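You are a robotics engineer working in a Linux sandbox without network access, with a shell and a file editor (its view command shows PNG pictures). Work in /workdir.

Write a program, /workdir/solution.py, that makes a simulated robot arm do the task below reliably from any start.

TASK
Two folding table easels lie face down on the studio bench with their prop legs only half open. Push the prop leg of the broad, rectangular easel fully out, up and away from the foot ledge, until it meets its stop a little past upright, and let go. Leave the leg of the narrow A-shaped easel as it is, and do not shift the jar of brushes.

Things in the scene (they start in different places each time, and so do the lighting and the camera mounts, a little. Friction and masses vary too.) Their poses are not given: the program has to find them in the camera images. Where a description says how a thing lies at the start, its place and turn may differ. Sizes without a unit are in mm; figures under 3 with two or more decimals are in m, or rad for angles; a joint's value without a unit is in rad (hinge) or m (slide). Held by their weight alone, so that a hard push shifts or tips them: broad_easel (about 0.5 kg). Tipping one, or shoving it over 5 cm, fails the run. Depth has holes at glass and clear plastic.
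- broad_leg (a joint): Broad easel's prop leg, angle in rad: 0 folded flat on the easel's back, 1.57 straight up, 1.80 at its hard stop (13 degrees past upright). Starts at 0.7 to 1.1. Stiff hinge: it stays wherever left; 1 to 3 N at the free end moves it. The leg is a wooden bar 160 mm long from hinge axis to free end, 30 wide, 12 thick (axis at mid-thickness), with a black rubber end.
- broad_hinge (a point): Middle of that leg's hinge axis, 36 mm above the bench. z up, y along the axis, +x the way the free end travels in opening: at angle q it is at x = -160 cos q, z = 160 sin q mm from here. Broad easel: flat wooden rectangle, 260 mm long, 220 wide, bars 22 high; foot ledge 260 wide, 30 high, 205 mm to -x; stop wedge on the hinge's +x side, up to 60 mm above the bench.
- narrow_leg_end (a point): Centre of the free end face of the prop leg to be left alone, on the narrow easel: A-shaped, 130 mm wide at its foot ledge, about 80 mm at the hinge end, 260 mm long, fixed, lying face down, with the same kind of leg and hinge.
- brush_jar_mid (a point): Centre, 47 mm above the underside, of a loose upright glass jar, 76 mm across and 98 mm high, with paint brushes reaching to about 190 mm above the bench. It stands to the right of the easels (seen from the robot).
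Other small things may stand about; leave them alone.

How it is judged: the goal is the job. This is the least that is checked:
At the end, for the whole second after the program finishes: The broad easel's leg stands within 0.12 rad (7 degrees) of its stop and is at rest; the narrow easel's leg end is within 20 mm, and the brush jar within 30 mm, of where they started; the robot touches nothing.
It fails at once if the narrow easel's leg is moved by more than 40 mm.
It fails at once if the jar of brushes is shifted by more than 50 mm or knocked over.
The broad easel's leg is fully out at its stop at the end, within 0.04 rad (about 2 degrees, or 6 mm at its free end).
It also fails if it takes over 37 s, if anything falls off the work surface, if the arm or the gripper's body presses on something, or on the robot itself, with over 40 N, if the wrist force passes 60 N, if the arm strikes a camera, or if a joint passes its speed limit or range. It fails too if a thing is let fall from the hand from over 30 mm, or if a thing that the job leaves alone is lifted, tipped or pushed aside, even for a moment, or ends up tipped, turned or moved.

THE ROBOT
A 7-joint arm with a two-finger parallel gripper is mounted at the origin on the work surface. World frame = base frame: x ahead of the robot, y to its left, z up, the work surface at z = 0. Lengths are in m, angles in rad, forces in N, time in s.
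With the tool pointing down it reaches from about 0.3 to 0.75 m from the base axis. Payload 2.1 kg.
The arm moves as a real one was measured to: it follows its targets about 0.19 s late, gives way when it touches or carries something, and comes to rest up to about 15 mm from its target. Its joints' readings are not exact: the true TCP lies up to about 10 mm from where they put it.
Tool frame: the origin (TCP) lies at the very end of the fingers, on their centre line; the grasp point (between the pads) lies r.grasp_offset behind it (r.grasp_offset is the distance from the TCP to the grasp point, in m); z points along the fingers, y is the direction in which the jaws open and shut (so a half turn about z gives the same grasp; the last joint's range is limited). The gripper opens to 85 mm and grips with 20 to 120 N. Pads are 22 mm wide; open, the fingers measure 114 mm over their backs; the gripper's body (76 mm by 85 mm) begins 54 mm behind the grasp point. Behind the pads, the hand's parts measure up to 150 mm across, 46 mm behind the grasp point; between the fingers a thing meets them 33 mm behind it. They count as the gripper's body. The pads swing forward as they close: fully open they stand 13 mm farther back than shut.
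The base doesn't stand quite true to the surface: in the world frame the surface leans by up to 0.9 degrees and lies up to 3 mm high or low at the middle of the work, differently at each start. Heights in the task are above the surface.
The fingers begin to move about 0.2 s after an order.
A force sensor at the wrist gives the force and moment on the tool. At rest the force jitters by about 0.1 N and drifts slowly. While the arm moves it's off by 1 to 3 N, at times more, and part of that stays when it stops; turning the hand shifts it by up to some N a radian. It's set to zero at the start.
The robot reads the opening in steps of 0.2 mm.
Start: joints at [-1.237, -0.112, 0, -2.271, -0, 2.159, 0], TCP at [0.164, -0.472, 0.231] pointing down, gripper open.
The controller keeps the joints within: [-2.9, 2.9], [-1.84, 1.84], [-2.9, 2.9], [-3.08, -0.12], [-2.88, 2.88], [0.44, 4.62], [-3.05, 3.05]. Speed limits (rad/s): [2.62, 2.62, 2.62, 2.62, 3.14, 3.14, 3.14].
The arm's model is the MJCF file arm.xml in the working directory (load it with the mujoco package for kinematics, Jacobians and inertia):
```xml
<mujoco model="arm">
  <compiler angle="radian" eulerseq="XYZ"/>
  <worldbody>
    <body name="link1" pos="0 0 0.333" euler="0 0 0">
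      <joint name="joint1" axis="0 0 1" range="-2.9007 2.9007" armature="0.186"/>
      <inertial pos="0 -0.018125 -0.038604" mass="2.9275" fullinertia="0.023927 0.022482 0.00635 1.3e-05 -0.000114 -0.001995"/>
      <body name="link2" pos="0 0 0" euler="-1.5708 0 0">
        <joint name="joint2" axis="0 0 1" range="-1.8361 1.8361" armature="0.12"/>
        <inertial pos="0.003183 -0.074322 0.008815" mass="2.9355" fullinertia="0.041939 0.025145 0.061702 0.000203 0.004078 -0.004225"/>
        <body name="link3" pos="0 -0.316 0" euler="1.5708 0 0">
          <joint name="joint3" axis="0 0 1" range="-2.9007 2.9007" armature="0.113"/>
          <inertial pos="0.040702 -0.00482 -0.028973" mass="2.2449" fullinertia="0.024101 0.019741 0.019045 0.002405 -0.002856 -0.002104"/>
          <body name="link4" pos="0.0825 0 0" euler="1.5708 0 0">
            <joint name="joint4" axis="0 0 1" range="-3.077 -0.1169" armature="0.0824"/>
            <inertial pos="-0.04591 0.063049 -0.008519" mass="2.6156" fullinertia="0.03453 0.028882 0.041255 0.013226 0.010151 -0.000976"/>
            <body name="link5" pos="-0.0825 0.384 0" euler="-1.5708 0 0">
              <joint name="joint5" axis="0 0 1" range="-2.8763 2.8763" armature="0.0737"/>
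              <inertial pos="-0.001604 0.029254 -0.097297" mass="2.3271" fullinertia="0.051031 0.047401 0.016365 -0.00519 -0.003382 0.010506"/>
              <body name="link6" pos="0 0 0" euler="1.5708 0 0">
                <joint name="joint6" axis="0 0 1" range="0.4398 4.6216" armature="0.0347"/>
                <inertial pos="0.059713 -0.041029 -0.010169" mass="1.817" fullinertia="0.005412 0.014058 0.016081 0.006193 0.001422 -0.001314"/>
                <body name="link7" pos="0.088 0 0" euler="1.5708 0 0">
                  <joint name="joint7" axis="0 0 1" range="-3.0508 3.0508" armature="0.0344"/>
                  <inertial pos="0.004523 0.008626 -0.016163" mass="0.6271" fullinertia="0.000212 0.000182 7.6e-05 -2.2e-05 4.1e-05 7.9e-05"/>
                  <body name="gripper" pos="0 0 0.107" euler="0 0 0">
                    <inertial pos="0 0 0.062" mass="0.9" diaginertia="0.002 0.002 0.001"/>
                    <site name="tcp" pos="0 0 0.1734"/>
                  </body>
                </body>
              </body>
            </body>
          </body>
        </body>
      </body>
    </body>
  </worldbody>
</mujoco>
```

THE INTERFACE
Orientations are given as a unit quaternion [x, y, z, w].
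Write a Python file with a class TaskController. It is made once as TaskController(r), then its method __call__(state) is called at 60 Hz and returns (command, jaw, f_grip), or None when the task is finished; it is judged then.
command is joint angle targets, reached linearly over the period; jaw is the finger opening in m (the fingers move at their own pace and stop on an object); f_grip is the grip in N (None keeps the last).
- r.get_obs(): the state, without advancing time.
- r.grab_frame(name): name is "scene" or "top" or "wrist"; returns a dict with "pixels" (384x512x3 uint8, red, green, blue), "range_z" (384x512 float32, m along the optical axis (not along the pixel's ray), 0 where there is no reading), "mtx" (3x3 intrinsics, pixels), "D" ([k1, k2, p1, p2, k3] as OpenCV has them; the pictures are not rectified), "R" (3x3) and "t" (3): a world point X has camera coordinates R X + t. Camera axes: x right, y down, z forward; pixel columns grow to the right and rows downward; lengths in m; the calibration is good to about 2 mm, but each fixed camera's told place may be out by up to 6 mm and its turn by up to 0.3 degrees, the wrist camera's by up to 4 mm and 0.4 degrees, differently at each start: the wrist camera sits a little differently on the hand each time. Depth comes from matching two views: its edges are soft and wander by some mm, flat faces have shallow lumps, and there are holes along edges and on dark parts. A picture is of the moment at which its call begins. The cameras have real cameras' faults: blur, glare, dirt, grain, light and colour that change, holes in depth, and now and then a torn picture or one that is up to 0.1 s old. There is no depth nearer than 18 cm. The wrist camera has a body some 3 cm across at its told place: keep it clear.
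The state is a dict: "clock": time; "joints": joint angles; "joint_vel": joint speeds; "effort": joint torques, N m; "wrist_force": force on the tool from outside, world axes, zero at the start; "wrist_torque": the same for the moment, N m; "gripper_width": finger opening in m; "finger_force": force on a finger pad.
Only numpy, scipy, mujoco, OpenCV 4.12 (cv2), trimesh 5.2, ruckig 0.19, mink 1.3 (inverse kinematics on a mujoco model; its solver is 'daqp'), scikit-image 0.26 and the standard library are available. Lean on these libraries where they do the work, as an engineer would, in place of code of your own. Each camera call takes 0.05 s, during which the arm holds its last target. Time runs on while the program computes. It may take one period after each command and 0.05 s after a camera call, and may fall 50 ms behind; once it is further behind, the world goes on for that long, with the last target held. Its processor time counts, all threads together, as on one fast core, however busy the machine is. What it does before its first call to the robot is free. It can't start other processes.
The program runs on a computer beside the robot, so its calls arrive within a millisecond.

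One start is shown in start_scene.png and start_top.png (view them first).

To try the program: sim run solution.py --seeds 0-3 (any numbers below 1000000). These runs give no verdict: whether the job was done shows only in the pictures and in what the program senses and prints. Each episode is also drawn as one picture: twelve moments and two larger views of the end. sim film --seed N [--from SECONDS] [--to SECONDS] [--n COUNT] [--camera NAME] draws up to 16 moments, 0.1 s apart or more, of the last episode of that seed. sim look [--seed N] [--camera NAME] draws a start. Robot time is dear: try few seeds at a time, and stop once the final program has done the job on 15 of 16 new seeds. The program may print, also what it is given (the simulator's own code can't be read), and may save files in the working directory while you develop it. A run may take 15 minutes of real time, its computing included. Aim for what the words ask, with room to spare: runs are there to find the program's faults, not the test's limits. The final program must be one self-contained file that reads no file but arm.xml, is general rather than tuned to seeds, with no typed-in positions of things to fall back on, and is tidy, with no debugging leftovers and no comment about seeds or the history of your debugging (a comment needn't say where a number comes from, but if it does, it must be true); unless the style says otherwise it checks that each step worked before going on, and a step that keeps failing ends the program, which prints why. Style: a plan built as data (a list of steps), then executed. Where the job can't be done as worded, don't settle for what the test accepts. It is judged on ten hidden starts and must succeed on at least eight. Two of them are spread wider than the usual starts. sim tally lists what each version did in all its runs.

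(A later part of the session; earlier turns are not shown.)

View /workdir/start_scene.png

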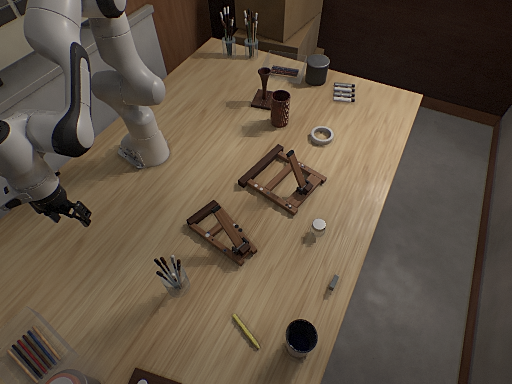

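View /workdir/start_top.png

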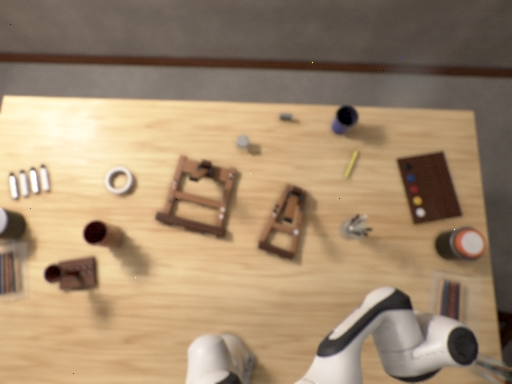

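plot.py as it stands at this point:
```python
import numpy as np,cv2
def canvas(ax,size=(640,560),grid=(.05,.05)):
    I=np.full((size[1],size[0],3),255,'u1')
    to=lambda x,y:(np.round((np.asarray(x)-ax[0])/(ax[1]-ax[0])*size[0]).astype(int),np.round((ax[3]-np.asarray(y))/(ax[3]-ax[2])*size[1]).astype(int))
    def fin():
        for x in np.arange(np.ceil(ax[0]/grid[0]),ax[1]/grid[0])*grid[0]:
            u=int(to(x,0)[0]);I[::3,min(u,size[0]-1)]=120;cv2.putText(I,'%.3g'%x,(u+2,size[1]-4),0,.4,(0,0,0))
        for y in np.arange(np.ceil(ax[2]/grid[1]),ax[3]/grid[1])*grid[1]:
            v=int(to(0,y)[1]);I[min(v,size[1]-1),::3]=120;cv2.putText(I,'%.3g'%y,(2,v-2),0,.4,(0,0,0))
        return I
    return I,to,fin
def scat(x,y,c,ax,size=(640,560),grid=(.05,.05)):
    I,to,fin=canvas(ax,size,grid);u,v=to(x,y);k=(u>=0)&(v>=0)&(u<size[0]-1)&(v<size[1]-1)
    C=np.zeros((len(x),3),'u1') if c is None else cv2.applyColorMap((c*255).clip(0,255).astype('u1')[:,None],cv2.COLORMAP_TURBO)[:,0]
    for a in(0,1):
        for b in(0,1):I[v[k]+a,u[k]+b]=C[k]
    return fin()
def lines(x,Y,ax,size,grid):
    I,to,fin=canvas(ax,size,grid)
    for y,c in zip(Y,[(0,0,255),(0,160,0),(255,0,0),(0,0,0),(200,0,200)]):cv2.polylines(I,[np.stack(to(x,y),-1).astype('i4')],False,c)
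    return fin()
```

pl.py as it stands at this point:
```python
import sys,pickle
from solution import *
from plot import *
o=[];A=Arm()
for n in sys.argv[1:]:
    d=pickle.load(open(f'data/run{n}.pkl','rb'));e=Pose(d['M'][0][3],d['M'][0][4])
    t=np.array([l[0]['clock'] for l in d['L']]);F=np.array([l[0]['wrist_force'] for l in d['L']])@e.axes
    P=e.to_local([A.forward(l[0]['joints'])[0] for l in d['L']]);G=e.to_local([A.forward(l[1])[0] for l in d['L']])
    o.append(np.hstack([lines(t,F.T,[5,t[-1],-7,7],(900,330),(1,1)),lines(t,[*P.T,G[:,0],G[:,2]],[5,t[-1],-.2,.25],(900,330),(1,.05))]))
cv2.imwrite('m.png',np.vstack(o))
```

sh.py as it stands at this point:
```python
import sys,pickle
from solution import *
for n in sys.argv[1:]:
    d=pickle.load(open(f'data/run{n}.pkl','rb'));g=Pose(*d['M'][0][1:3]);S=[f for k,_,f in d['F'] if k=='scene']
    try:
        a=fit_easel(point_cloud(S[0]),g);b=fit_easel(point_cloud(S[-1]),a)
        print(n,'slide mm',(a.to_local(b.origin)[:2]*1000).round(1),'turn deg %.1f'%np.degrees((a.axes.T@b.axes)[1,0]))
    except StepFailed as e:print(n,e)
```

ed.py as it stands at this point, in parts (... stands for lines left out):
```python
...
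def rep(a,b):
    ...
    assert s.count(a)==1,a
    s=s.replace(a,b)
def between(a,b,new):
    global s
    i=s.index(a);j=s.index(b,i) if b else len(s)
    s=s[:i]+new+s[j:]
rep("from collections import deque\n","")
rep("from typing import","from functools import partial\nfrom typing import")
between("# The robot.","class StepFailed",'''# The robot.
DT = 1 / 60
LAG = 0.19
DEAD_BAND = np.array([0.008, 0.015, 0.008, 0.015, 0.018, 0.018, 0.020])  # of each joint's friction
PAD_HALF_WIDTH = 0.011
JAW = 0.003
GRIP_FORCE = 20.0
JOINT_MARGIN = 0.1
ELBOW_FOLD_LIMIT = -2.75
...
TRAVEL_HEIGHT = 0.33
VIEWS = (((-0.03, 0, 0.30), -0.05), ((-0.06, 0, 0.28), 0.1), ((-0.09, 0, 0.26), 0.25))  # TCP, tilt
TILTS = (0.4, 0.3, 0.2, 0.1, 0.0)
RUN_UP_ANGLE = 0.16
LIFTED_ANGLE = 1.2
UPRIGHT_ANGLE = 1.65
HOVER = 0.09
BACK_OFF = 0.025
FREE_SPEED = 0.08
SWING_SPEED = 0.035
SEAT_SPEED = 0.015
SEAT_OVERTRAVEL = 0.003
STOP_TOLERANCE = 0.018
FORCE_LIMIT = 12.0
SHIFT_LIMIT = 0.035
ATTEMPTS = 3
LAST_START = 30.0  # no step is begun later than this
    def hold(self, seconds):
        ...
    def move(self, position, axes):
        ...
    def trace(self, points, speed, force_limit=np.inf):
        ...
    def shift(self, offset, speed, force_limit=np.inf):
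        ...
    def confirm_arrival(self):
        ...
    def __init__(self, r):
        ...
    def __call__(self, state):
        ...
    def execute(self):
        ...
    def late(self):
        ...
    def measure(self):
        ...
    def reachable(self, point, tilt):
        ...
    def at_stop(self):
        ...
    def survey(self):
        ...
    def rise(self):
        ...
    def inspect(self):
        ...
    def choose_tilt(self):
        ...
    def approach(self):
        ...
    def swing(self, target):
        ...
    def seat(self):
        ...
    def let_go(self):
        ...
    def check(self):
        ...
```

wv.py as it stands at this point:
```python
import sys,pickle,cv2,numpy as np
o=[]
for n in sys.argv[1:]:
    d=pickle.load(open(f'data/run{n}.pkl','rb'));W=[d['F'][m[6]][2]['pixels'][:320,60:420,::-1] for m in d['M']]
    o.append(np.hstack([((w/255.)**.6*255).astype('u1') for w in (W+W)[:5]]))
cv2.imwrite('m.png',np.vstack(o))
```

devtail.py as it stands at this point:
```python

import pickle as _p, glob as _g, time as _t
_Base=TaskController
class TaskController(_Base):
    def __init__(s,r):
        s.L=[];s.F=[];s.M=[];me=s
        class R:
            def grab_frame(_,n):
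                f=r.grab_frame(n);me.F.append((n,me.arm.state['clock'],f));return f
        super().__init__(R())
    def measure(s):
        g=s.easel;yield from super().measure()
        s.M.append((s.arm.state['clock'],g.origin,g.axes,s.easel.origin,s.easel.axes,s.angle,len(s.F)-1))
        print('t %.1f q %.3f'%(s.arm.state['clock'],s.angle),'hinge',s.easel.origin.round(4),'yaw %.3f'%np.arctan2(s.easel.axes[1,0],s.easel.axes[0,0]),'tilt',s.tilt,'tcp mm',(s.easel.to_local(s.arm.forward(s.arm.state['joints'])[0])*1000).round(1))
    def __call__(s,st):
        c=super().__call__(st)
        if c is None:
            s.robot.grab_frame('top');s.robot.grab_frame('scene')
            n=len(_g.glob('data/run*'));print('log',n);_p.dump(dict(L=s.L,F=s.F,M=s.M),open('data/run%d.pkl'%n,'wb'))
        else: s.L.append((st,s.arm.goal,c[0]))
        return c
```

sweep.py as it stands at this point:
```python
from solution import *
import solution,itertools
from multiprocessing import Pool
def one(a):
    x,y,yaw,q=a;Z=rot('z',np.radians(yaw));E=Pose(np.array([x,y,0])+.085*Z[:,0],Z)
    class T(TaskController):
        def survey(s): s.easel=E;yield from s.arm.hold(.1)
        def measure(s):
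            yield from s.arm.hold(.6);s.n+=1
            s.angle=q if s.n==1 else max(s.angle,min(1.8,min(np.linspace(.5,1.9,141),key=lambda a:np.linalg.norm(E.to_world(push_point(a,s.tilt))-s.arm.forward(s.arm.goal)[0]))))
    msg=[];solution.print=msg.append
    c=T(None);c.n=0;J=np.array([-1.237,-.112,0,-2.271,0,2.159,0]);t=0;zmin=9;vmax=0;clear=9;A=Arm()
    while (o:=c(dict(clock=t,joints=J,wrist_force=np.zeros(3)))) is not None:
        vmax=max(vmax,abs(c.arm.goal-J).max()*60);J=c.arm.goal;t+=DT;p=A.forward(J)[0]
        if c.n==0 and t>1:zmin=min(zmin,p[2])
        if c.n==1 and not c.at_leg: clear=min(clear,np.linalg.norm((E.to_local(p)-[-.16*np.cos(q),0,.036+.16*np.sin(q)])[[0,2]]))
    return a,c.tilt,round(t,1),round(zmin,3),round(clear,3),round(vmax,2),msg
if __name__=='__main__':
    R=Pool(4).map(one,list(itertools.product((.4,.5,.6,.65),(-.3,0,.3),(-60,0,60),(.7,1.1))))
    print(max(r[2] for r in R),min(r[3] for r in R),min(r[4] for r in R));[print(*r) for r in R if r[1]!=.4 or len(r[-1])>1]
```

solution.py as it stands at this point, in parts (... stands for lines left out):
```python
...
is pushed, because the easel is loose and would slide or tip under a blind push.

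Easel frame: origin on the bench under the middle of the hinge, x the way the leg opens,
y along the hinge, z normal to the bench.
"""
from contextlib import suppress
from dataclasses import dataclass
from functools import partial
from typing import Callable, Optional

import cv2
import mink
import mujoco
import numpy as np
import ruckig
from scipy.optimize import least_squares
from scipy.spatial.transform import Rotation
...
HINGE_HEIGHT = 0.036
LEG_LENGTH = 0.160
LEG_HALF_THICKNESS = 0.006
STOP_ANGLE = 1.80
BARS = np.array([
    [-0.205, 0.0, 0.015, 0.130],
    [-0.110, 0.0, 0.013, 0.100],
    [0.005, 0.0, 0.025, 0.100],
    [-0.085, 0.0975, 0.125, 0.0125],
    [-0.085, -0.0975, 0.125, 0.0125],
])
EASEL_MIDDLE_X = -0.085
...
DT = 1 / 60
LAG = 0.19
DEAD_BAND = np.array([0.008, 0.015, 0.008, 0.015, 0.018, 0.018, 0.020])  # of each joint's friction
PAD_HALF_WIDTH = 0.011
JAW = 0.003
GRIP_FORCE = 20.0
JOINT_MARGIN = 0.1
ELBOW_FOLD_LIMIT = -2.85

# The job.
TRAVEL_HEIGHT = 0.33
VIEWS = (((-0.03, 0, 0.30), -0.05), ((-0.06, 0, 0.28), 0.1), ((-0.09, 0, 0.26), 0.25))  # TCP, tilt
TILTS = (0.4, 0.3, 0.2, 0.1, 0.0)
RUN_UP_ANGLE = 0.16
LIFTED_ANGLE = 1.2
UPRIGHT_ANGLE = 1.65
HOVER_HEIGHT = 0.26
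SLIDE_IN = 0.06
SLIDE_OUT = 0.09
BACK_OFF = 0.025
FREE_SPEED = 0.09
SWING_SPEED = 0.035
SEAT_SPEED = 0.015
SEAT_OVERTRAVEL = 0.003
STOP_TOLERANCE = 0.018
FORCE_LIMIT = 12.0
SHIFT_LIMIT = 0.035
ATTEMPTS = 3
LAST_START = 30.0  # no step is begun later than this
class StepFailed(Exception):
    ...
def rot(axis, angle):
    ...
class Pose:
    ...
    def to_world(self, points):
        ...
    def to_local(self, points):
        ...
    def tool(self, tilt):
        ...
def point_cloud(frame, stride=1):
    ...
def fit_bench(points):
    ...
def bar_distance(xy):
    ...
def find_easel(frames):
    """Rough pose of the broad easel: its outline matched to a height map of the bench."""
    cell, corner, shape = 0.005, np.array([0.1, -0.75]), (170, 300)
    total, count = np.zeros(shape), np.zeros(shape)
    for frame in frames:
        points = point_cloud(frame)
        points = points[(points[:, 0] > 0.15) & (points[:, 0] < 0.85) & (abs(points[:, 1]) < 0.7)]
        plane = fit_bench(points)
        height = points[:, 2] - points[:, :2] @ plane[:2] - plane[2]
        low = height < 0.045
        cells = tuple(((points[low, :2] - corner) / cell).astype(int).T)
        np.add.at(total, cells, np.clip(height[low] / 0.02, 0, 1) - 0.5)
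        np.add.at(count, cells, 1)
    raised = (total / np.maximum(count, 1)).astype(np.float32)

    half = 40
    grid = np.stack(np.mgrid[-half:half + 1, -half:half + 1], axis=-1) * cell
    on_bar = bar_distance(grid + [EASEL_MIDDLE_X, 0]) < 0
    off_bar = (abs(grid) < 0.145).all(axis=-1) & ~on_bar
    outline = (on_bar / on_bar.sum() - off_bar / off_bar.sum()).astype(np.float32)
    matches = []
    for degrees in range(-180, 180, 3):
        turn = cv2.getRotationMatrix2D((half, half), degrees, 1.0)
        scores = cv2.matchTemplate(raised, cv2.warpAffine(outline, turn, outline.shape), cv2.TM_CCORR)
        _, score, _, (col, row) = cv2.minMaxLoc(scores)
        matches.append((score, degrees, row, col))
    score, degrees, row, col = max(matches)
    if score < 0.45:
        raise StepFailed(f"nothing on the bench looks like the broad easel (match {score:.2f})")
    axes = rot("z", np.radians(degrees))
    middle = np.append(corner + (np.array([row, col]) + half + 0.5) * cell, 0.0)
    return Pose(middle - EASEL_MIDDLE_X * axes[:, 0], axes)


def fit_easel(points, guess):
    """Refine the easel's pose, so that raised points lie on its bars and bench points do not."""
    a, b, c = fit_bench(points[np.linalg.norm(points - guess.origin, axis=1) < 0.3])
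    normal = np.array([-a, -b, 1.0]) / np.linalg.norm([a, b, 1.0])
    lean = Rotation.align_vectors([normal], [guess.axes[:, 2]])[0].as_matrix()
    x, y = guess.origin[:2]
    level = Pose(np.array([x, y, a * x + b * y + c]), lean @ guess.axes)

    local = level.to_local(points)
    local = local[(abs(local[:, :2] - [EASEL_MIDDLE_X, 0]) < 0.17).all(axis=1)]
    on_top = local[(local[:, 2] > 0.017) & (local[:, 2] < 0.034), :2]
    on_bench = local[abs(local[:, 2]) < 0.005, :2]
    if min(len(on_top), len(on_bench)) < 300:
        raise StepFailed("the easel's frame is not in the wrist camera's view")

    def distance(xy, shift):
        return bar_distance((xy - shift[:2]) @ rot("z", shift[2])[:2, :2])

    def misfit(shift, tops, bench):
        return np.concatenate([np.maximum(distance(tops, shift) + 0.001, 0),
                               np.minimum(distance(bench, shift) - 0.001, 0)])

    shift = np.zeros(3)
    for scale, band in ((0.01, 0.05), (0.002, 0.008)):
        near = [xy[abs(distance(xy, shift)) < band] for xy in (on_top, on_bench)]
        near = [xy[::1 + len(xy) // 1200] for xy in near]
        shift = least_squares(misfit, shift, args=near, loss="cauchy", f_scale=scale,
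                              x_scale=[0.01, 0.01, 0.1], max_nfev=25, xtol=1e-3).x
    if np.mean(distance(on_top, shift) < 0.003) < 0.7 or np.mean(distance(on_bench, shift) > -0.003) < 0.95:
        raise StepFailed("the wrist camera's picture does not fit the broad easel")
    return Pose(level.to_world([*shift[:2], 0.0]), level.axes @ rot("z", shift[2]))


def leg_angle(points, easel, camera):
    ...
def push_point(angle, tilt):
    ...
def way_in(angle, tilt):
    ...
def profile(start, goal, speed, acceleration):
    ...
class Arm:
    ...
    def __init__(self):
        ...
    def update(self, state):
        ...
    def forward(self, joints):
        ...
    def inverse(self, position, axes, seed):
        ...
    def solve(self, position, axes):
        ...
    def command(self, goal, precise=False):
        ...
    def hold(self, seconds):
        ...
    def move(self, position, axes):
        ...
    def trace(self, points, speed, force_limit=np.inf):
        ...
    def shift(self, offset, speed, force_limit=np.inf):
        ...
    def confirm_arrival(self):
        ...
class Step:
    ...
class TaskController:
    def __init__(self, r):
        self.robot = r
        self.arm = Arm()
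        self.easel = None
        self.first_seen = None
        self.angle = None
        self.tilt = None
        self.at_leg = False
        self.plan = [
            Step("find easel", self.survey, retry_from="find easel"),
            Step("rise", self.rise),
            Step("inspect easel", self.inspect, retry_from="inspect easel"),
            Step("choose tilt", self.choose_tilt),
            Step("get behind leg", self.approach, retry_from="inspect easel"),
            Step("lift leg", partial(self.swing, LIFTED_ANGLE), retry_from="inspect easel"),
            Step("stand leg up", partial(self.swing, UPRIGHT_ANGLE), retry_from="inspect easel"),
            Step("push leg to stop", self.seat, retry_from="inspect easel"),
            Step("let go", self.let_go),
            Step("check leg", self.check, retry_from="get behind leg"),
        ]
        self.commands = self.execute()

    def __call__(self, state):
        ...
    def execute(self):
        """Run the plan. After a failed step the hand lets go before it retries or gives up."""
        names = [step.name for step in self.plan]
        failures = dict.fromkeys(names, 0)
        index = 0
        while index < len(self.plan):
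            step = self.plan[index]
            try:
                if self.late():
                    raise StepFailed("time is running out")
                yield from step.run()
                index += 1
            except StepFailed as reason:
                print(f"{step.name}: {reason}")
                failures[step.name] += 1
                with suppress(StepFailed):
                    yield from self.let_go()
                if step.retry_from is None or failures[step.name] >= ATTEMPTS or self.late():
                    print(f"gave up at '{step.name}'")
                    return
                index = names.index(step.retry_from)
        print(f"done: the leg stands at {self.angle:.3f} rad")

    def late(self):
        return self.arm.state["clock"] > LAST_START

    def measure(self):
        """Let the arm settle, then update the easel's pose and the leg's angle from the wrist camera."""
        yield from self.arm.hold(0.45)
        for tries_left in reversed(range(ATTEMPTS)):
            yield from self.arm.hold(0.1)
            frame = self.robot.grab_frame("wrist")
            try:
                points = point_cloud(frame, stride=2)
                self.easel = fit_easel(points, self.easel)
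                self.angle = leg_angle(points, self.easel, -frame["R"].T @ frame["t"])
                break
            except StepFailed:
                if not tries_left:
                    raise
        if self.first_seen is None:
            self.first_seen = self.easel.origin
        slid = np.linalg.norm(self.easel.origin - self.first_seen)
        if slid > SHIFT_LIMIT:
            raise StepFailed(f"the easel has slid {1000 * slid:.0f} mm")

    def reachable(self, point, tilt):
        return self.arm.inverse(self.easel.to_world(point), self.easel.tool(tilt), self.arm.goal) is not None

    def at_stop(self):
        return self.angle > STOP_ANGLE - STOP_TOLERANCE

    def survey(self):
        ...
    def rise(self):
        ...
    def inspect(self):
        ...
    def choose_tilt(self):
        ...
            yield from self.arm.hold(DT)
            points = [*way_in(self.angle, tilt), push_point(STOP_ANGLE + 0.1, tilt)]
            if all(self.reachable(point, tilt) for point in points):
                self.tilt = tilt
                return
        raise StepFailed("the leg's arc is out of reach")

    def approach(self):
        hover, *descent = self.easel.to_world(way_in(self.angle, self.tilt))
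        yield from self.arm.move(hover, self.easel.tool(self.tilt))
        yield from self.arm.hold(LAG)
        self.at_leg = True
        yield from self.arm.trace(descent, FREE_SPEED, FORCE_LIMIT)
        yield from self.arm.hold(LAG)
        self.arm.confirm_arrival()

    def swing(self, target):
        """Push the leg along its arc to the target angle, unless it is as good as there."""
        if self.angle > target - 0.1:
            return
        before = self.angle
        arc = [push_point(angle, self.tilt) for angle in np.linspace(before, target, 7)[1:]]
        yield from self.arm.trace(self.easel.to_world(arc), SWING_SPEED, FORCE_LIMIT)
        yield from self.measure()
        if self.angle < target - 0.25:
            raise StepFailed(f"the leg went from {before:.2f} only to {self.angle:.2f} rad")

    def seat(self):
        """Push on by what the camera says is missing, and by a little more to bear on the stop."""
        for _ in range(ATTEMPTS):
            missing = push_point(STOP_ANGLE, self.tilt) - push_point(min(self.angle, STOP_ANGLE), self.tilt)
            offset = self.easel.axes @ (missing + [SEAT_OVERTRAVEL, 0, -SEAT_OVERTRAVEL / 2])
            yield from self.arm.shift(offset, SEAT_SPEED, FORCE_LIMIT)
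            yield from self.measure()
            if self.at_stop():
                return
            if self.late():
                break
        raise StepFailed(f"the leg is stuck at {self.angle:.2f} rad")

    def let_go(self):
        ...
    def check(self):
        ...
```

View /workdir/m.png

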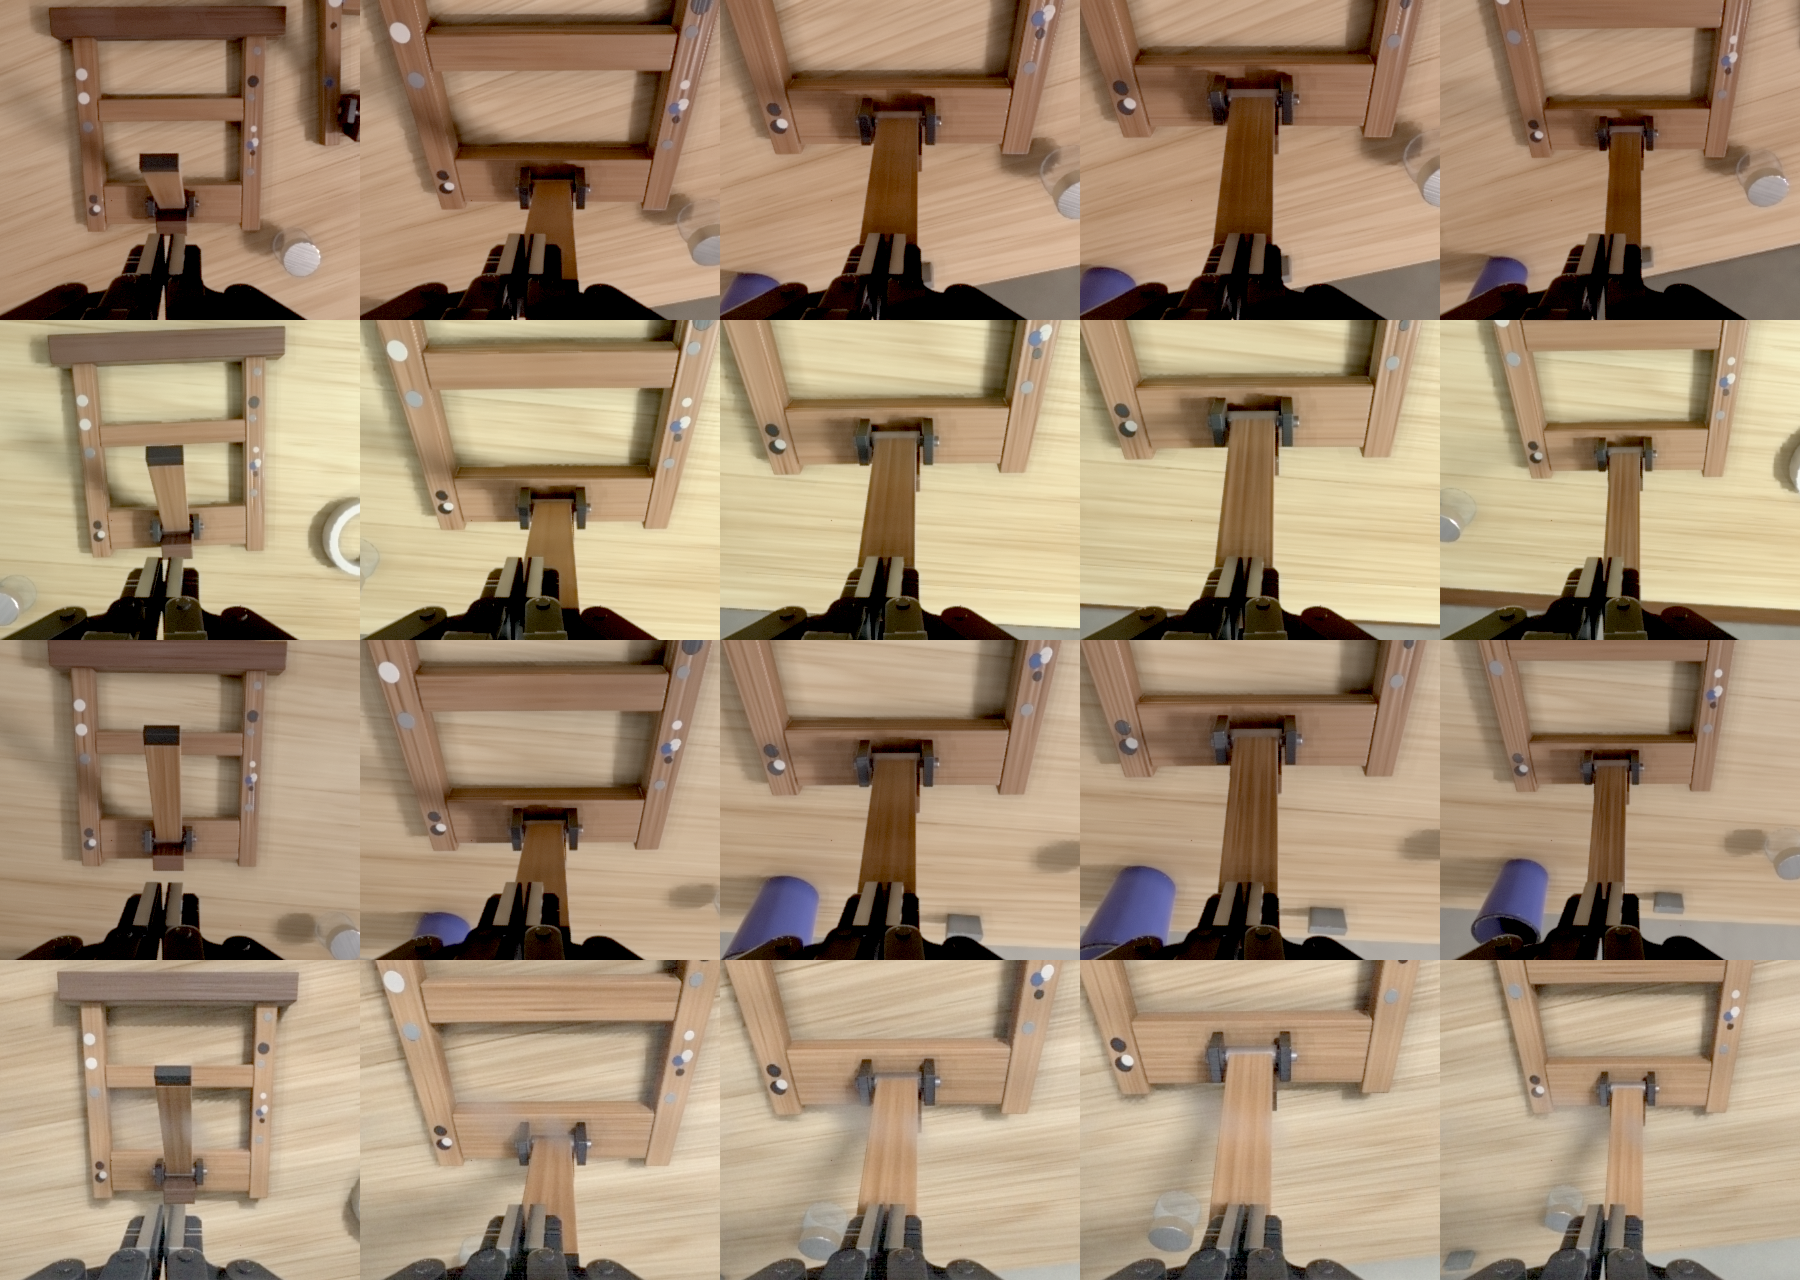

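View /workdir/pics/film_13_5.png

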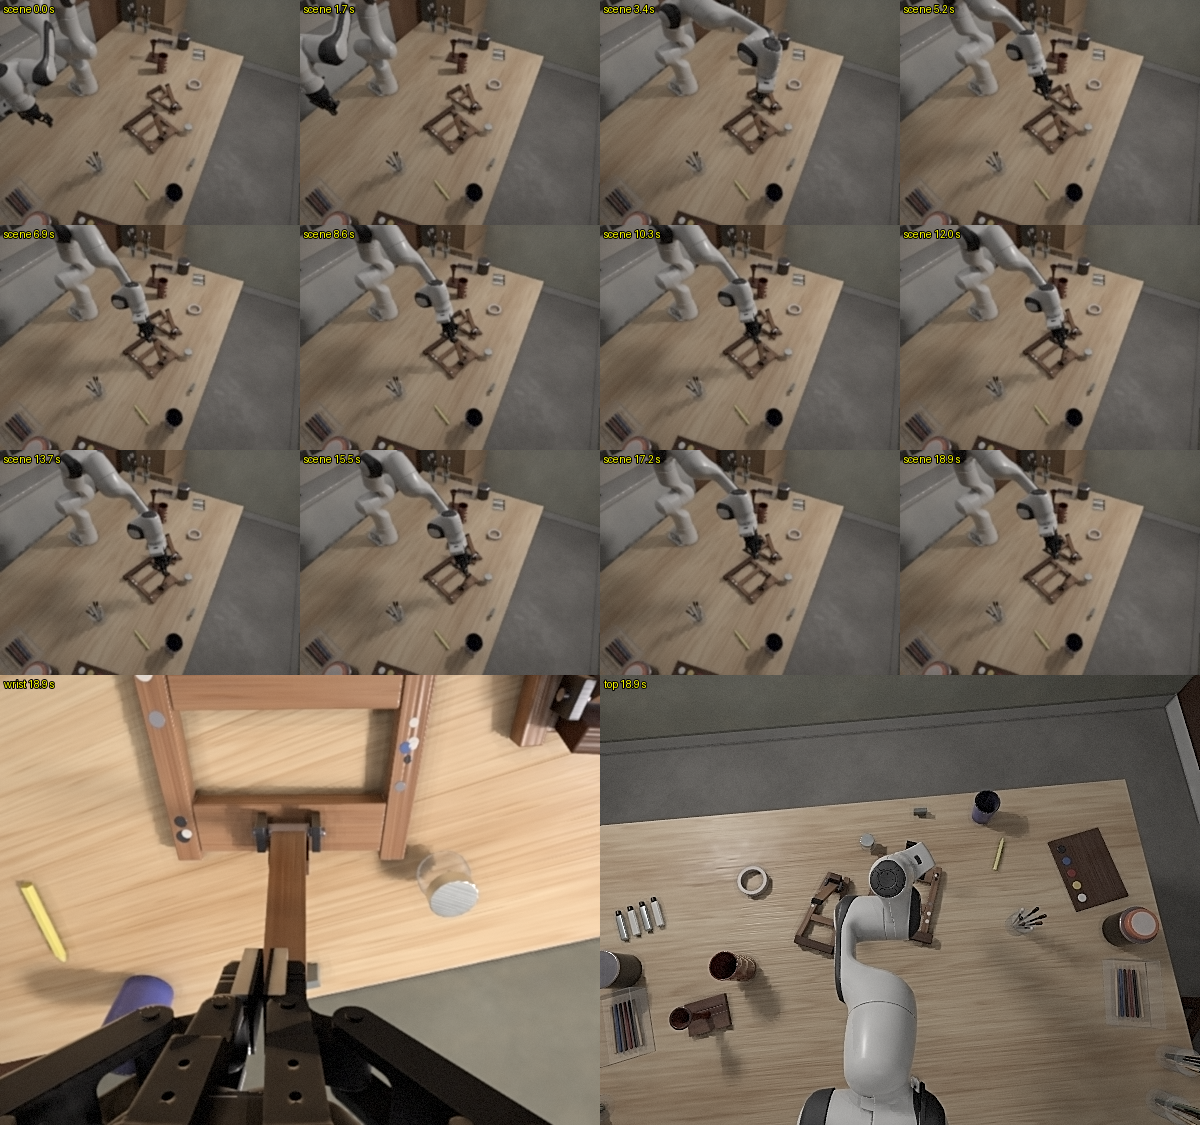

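```bash
cd /workdir; cat > ed3.py <<'E'
exec(open('ed.py').read().split('rep("from collections')[0])
rep("        self.first_seen = None\n","        self.untouched_at = None\n        self.slid = 0.0\n")
rep('''            Step("get behind leg"''','''            Step("hover", self.hover, retry_from="inspect easel"),
            Step("get behind leg"''')
rep('retry_from="get behind leg"','retry_from="hover"')
rep('''{self.angle:.3f} rad")

    def late''','''{self.angle:.3f} rad; the easel is seen {1000 * self.slid:.0f} mm from its start")

    def late''')
rep("def measure(self):","def measure(self, leg=True):")
rep('''                self.angle = leg_angle(''','''                if leg:
                    self.angle = leg_angle(''')
between("        if self.first_seen is None","    def reachable",'''        if self.untouched_at is not None:
            self.slid = np.linalg.norm(self.easel.origin - self.untouched_at)
        if self.slid > SHIFT_LIMIT:
            raise StepFailed(f"the easel has slid {1000 * self.slid:.0f} mm")

''')
between("    def approach(self)","        self.at_leg = True",'''    def hover(self):
        """Measure the easel again in the posture of the push, as the arm's error changes with posture."""
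        above = self.easel.to_world(way_in(self.angle, self.tilt)[0])
        yield from self.arm.move(above, self.easel.tool(self.tilt))
        yield from self.measure(leg=False)
        if self.untouched_at is None:
            self.untouched_at = self.easel.origin

    def approach(self):
        descent = self.easel.to_world(way_in(self.angle, self.tilt)[1:])
''')
rep('''print(f"done: the leg stands at {self.angle:.3f} rad; the easel is seen {1000 * self.slid:.0f} mm from its start")''','''print(f"done: leg at {self.angle:.3f} rad, easel seen {1000 * self.slid:.0f} mm from where it lay")''')
open('solution.py','w').write(s)
E
python3 ed3.py; sed -i 's/def measure(s):/def measure(s,leg=True):/; s/super().measure()/super().measure(leg)/' devtail.py
cat > t2.py <<'E'
import pickle,numpy as np
src=open('solution.py').read().replace("    if score < 0.45:","    print('best %.2f'%score,'rival %.2f'%max(m[0] for m in matches if abs(m[1]-degrees)>20))\n    if score < 0.45:")
src=src.replace("    if np.mean(distance(on_top","    print('  fit %.3f %.3f'%(np.mean(distance(on_top, shift) < 0.003),np.mean(distance(on_bench, shift) > -0.003)),end='')\n    if np.mean(distance(on_top")
exec(src)
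for n in range(1,7):
    d=pickle.load(open(f'data/run{n}.pkl','rb'));F=[f for _,_,f in d['F']];find_easel(F[:2])
    for m in d['M']:fit_easel(point_cloud(F[m[6]],2),Pose(m[1],m[2]))
    m=d['M'][0];P=point_cloud(F[m[6]],2);E=Pose(m[3],m[4]);import io,contextlib;e=[]
    for k in range(8):
        g=Pose(E.origin+[.035*np.cos(k*.785),.035*np.sin(k*.785),0],E.axes@rot('z',.08*(-1)**k))
        with contextlib.redirect_stdout(io.StringIO()):
            try:e.append(round(1000*np.linalg.norm(fit_easel(P,g).origin-E.origin),1))
            except StepFailed:e.append(-1)
    print('\n basin',np.array(e))
E
OMP_NUM_THREADS=1 python3 t2.py
```

```text
best 0.59 rival 0.46
  fit 0.998 1.000  fit 0.999 1.000  fit 0.999 1.000  fit 0.999 1.000  fit 0.999 1.000
 basin [0.  0.1 0.1 0.  0.1 0.1 0.2 0.3]
best 0.68 rival 0.52
  fit 0.998 1.000  fit 1.000 1.000  fit 1.000 1.000  fit 0.999 1.000  fit 0.999 1.000
 basin [0.3 0.1 0.1 0.2 0.1 0.1 0.1 0.1]
best 0.67 rival 0.52
  fit 0.996 1.000  fit 1.000 1.000  fit 1.000 1.000  fit 1.000 1.000  fit 0.998 1.000
 basin [0.2 0.4 0.5 0.3 0.2 0.6 0.6 0.1]
best 0.66 rival 0.49
  fit 0.999 1.000  fit 0.999 1.000  fit 0.999 1.000  fit 1.000 1.000  fit 1.000 1.000
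 basin [0.  0.2 0.1 0.  0.  0.1 0.  0.1]
best 0.66 rival 0.47
  fit 0.998 1.000  fit 1.000 1.000  fit 0.999 1.000  fit 0.998 1.000  fit 1.000 1.000
 basin [0.1 0.2 0.3 0.1 0.2 0.1 0.3 0.2]
best 0.64 rival 0.46
  fit 0.999 1.000  fit 1.000 1.000  fit 0.999 1.000  fit 1.000 1.000  fit 1.000 1.000
 basin [0.2 0.2 0.1 0.3 0.1 0.2 0.1 0. ]
```

```bash
cd /workdir; sed -i 's/if score < 0.45:/if score < 0.4:/' solution.py; sim run solution.py --seeds 100-103
```

```text
seed 100: ran (21.11 s, 0.17 s of it while the program computed)
  peaks (forces smoothed over 0.04 s; joint_speed as a share of its limit): {'wrist_N': 3.82, 'joint_speed': 0.47}
  printed:
    done: leg at 1.794 rad, easel seen 4 mm from where it lay
seed 101: ran (21.2 s, 0.13 s of it while the program computed)
  peaks (forces smoothed over 0.04 s; joint_speed as a share of its limit): {'wrist_N': 3.68, 'joint_speed': 0.47}
  printed:
    done: leg at 1.795 rad, easel seen 4 mm from where it lay
seed 102: ran (29.19 s, 0.19 s of it while the program computed)
  peaks (forces smoothed over 0.04 s; joint_speed as a share of its limit): {'wrist_N': 3.36, 'joint_speed': 0.47}
  printed:
    lift leg: the leg is not in the wrist camera's view
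    done: leg at 1.797 rad, easel seen 2 mm from where it lay
seed 103: ran (20.09 s, 0.16 s of it while the program computed)
  peaks (forces smoothed over 0.04 s; joint_speed as a share of its limit): {'wrist_N': 3.14, 'joint_speed': 0.47}
  printed:
    done: leg at 1.791 rad, easel seen 2 mm from where it lay
seed 100 drawn, picture: /workdir/pics/film_17_100.png
seed 101 drawn, picture: /workdir/pics/film_17_101.png
seed 102 drawn, picture: /workdir/pics/film_17_102.png
seed 103 drawn, picture: /workdir/pics/film_17_103.png
4 run
```

```bash
cd /workdir; cat solution.py devtail.py > dev.py; sim run dev.py --seeds 102; cat > v3.py <<'E'
import pickle
from solution import *
from plot import *
d=pickle.load(open('data/run7.pkl','rb'));W=[f for n,t,f in d['F'] if n=='wrist'][1:5];E=Pose(*d['M'][1][3:5]);o=[]
for f in W:
    P=point_cloud(f,2);e=fit_easel(P,E);Q=e.to_local(P);Q=Q[abs(Q[:,1])<.012];print(e.to_local(-f['R'].T@f['t']))
    o.append(np.vstack([f['pixels'][...,::-1],cv2.applyColorMap((f['range_z']*450).clip(0,255).astype('u1'),cv2.COLORMAP_TURBO),scat(Q[:,0],Q[:,2],None,[-.24,.08,-.02,.22],(512,384))]))
cv2.imwrite('m.png',np.hstack(o))
E
python3 v3.py
```

View /workdir/m.png

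```text
seed 102: ran (29.29 s, 0.19 s of it while the program computed)
  peaks (forces smoothed over 0.04 s; joint_speed as a share of its limit): {'wrist_N': 3.36, 'joint_speed': 0.47}
  printed:
    t 4.0 q 0.796 hinge [0.504  0.1817 0.0033] yaw -0.040 tilt None tcp mm [-38.8  14.1 285.6]
    t 5.7 q 0.796 hinge [0.5032 0.1876 0.007 ] yaw -0.036 tilt 0.1 tcp mm [-147.    -4.2  255.9]
    lift leg: the leg is not in the wrist camera's view
    t 15.9 q 1.206 hinge [0.504  0.1814 0.0033] yaw -0.040 tilt 0.1 tcp mm [-38.9  -1.8 297. ]
    t 17.6 q 1.206 hinge [0.5026 0.1883 0.0068] yaw -0.032 tilt 0.3 tcp mm [-112.6   -8.5  255.7]
    t 23.0 q 1.687 hinge [0.4995 0.1879 0.0035] yaw -0.023 tilt 0.3 tcp mm [  0.9   3.7 173.8]
    t 25.2 q 1.797 hinge [0.4994 0.1875 0.0031] yaw -0.024 tilt 0.3 tcp mm [ 15.    1.2 165.6]
    t 27.8 q 1.797 hinge [0.5028 0.1861 0.0051] yaw -0.030 tilt 0.3 tcp mm [-40.9   1.  266.1]
    done: leg at 1.797 rad, easel seen 2 mm from where it lay
    log 7
seed 102 drawn, picture: /workdir/pics/film_18_102.png
1 run
[-0.23881864  0.00957439  0.39074289]
[-0.1610784   0.0146691   0.30269026]
[-0.16114833  0.01487304  0.30268822]
[-0.16104995  0.01497316  0.30268636]
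```

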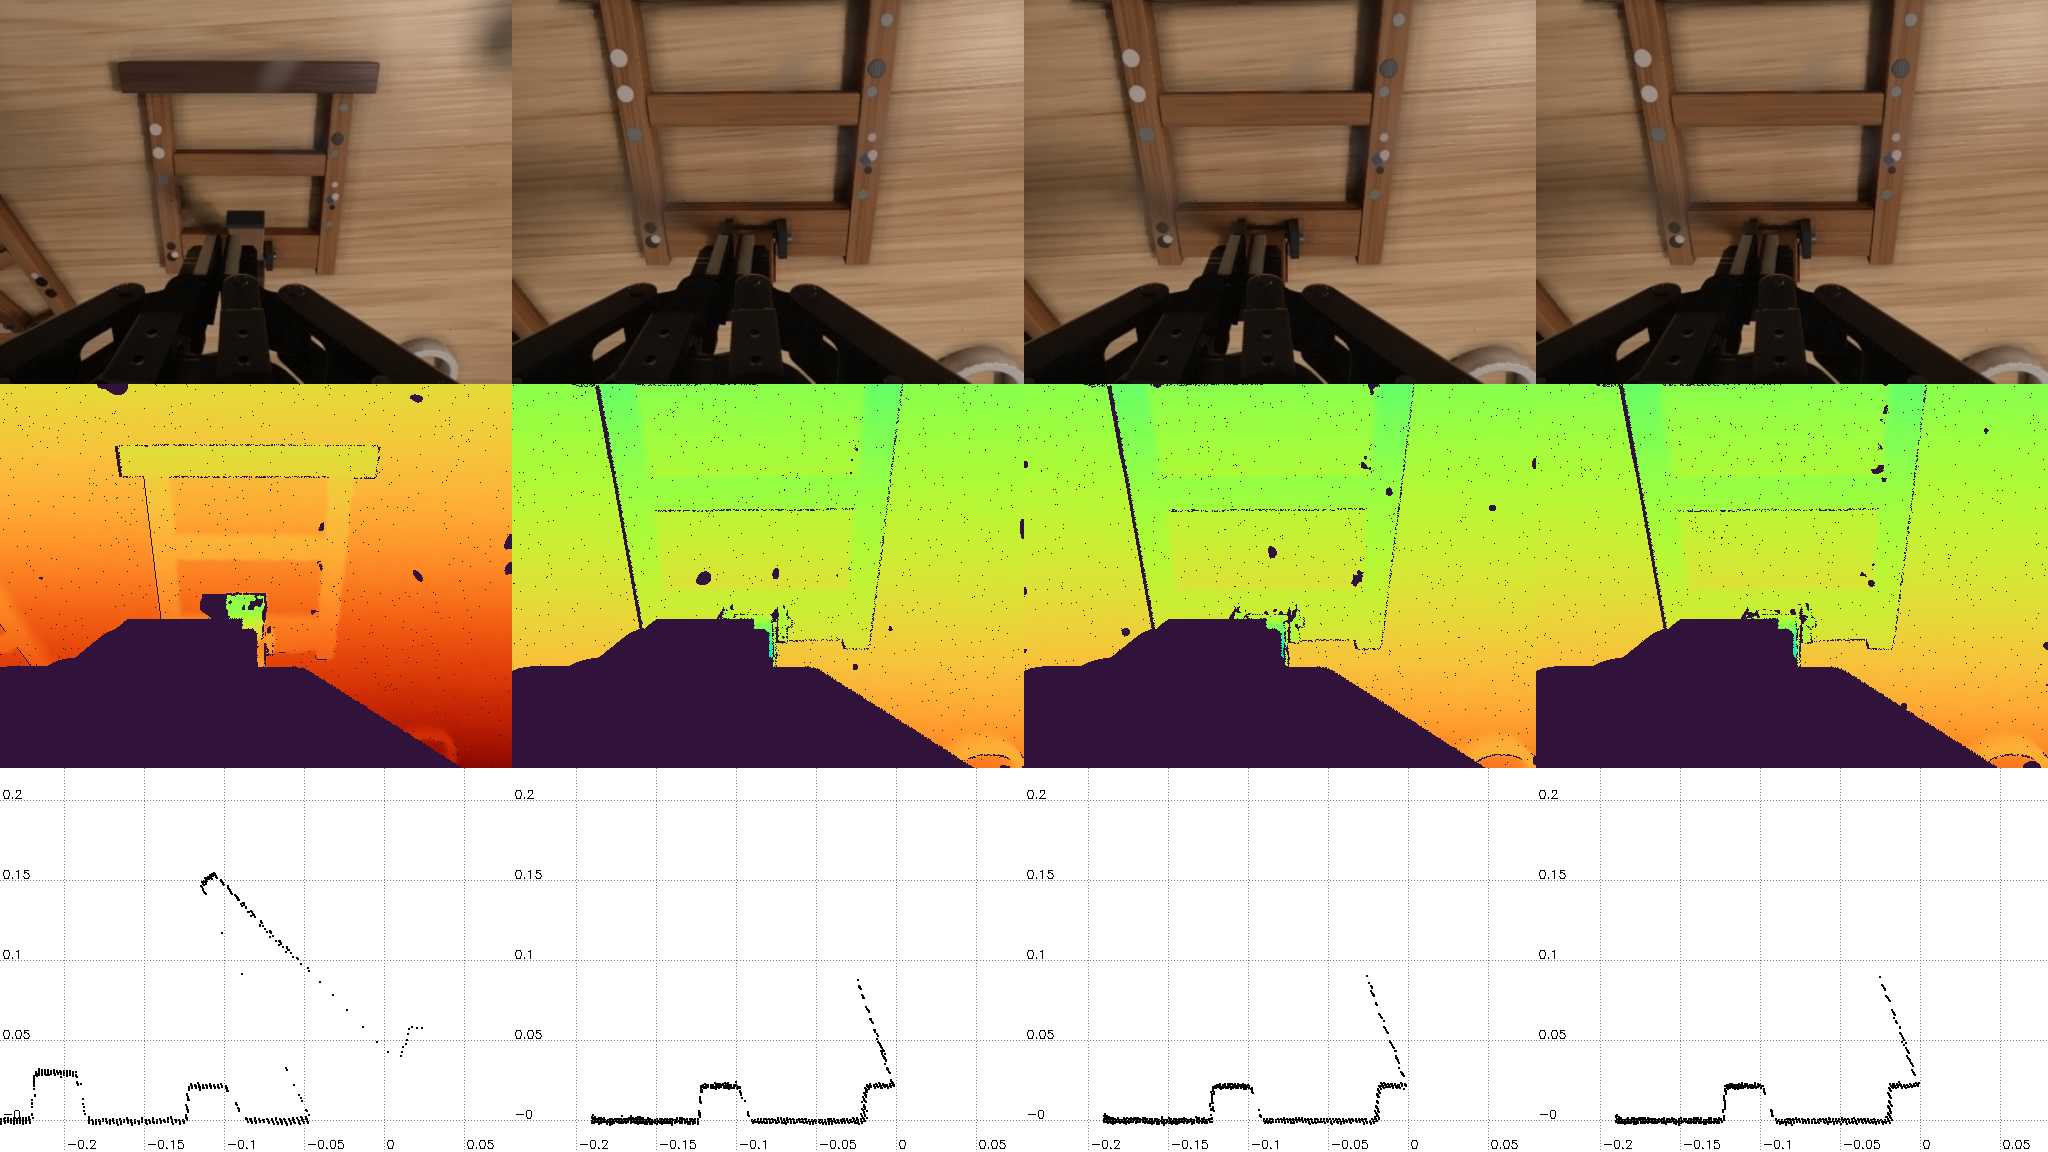

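```bash
cd /workdir; cat > ed4.py <<'E'
exec(open('ed.py').read().split('rep("from collections')[0])
rep("from functools import partial\n","")
rep("partial(self.swing, LIFTED_ANGLE)","self.lift")
rep("partial(self.swing, UPRIGHT_ANGLE)","self.stand_up")
rep("ELBOW_FOLD_LIMIT = -2.85","ELBOW_FOLD_LIMIT = -2.93")
between("    def swing(self","    def seat(",'''    def swing(self, target):
        arc = [push_point(angle, self.tilt) for angle in np.linspace(self.angle, target, 7)[1:]]
        yield from self.arm.trace(self.easel.to_world(arc), SWING_SPEED, FORCE_LIMIT)
        self.angle = target

    def lift(self):
        """The fingers may hide the leg here, so the check is that they arrived and the easel stayed."""
        if self.angle < LIFTED_ANGLE - 0.1:
            yield from self.swing(LIFTED_ANGLE)
            yield from self.measure(leg=False)
            self.arm.confirm_arrival()

    def stand_up(self):
        yield from self.swing(max(self.angle, UPRIGHT_ANGLE))
        yield from self.measure()
        if self.angle < UPRIGHT_ANGLE - 0.2:
            raise StepFailed(f"the leg rose only to {self.angle:.2f} rad")

''')
open('solution.py','w').write(s)
E
python3 ed4.py; sed -i 's/def measure(s):/def measure(s,leg=True):/; s/s.angle=q if s.n==1 else/s.angle=q if s.n<=2 else/; s/(.4,.5,.6,.65),(-.3,0,.3),(-60,0,60)/(.37,.42,.65),(-.2,0,.2),(-50,0,50)/' sweep.py; OMP_NUM_THREADS=1 python3 sweep.py; cat solution.py devtail.py > dev.py; sim run dev.py --seeds 102; python3 pl.py 8; python3 sh.py 8
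```

View /workdir/m.png

```text
20.9 0.3 0.068
(0.37, -0.2, -50, 0.7) 0.1 19.8 0.3 0.125 1.2 ['done: leg at 1.800 rad, easel seen 0 mm from where it lay']
(0.37, -0.2, -50, 1.1) 0.3 16.1 0.3 0.09 1.2 ['done: leg at 1.800 rad, easel seen 0 mm from where it lay']
(0.37, -0.2, 0, 0.7) 0.1 19.8 0.3 0.125 1.2 ['done: leg at 1.800 rad, easel seen 0 mm from where it lay']
(0.37, -0.2, 0, 1.1) 0.3 16.1 0.3 0.089 1.2 ['done: leg at 1.800 rad, easel seen 0 mm from where it lay']
(0.37, 0, -50, 0.7) None 3.4 0.3 0.186 1.2 ["choose tilt: the leg's arc is out of reach", "gave up at 'choose tilt'"]
(0.37, 0, -50, 1.1) 0.2 16.3 0.3 0.091 1.2 ['done: leg at 1.800 rad, easel seen 0 mm from where it lay']
(0.37, 0, 0, 0.7) None 3.5 0.3 0.186 1.2 ["choose tilt: the leg's arc is out of reach", "gave up at 'choose tilt'"]
(0.37, 0, 0, 1.1) 0.0 16.5 0.3 0.09 1.2 ['done: leg at 1.800 rad, easel seen 0 mm from where it lay']
(0.37, 0, 50, 0.7) None 3.7 0.3 0.186 1.2 ["choose tilt: the leg's arc is out of reach", "gave up at 'choose tilt'"]
(0.37, 0, 50, 1.1) 0.2 16.6 0.3 0.091 1.2 ['done: leg at 1.800 rad, easel seen 0 mm from where it lay']
(0.37, 0.2, 0, 0.7) 0.1 20.6 0.3 0.125 1.2 ['done: leg at 1.800 rad, easel seen 0 mm from where it lay']
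(0.37, 0.2, 0, 1.1) 0.3 16.9 0.3 0.089 1.2 ['done: leg at 1.800 rad, easel seen 0 mm from where it lay']
(0.37, 0.2, 50, 0.7) 0.1 20.7 0.3 0.125 1.2 ['done: leg at 1.800 rad, easel seen 0 mm from where it lay']
(0.37, 0.2, 50, 1.1) 0.3 17.0 0.3 0.09 1.2 ['done: leg at 1.800 rad, easel seen 0 mm from where it lay']
(0.42, -0.2, -50, 0.7) 0.3 19.8 0.3 0.122 1.2 ['done: leg at 1.800 rad, easel seen 0 mm from where it lay']
(0.42, -0.2, 0, 0.7) 0.3 19.9 0.3 0.122 1.2 ['done: leg at 1.800 rad, easel seen 0 mm from where it lay']
(0.42, 0, 0, 0.7) 0.0 20.2 0.3 0.124 1.2 ['done: leg at 1.800 rad, easel seen 0 mm from where it lay']
(0.42, 0, 0, 1.1) 0.2 16.5 0.3 0.091 1.2 ['done: leg at 1.800 rad, easel seen 0 mm from where it lay']
(0.42, 0.2, 0, 0.7) 0.3 20.5 0.3 0.122 1.2 ['done: leg at 1.800 rad, easel seen 0 mm from where it lay']
(0.42, 0.2, 50, 0.7) 0.3 20.6 0.3 0.122 1.2 ['done: leg at 1.800 rad, easel seen 0 mm from where it lay']
seed 102: ran (21.19 s, 0.06 s of it while the program computed)
  peaks (forces smoothed over 0.04 s; joint_speed as a share of its limit): {'wrist_N': 3.55, 'joint_speed': 0.47}
  printed:
    t 3.9 q 0.797 hinge [0.5038 0.1816 0.0032] yaw -0.041 tilt None tcp mm [-38.7  14.2 285.6]
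    t 5.7 q 0.797 hinge [0.5023 0.1902 0.008 ] yaw -0.031 tilt 0.3 tcp mm [-152.8   -5.6  254.6]
    t 11.9 q 1.200 hinge [0.4992 0.1908 0.0047] yaw -0.027 tilt 0.3 tcp mm [-66.5  -1.2 165.4]
    t 14.7 q 1.666 hinge [0.4993 0.1882 0.0035] yaw -0.025 tilt 0.3 tcp mm [ -2.4   3.9 170.6]
    t 17.1 q 1.797 hinge [0.4994 0.1878 0.0031] yaw -0.025 tilt 0.3 tcp mm [ 14.5   2.8 163.2]
    t 19.7 q 1.794 hinge [0.503  0.1863 0.0051] yaw -0.029 tilt 0.3 tcp mm [-41.1   2.8 263.7]
    done: leg at 1.794 rad, easel seen 5 mm from where it lay
    log 8
seed 102 drawn, picture: /workdir/pics/film_19_102.png
1 run
8 slide mm [-0.7  0.3] turn deg -0.0
```

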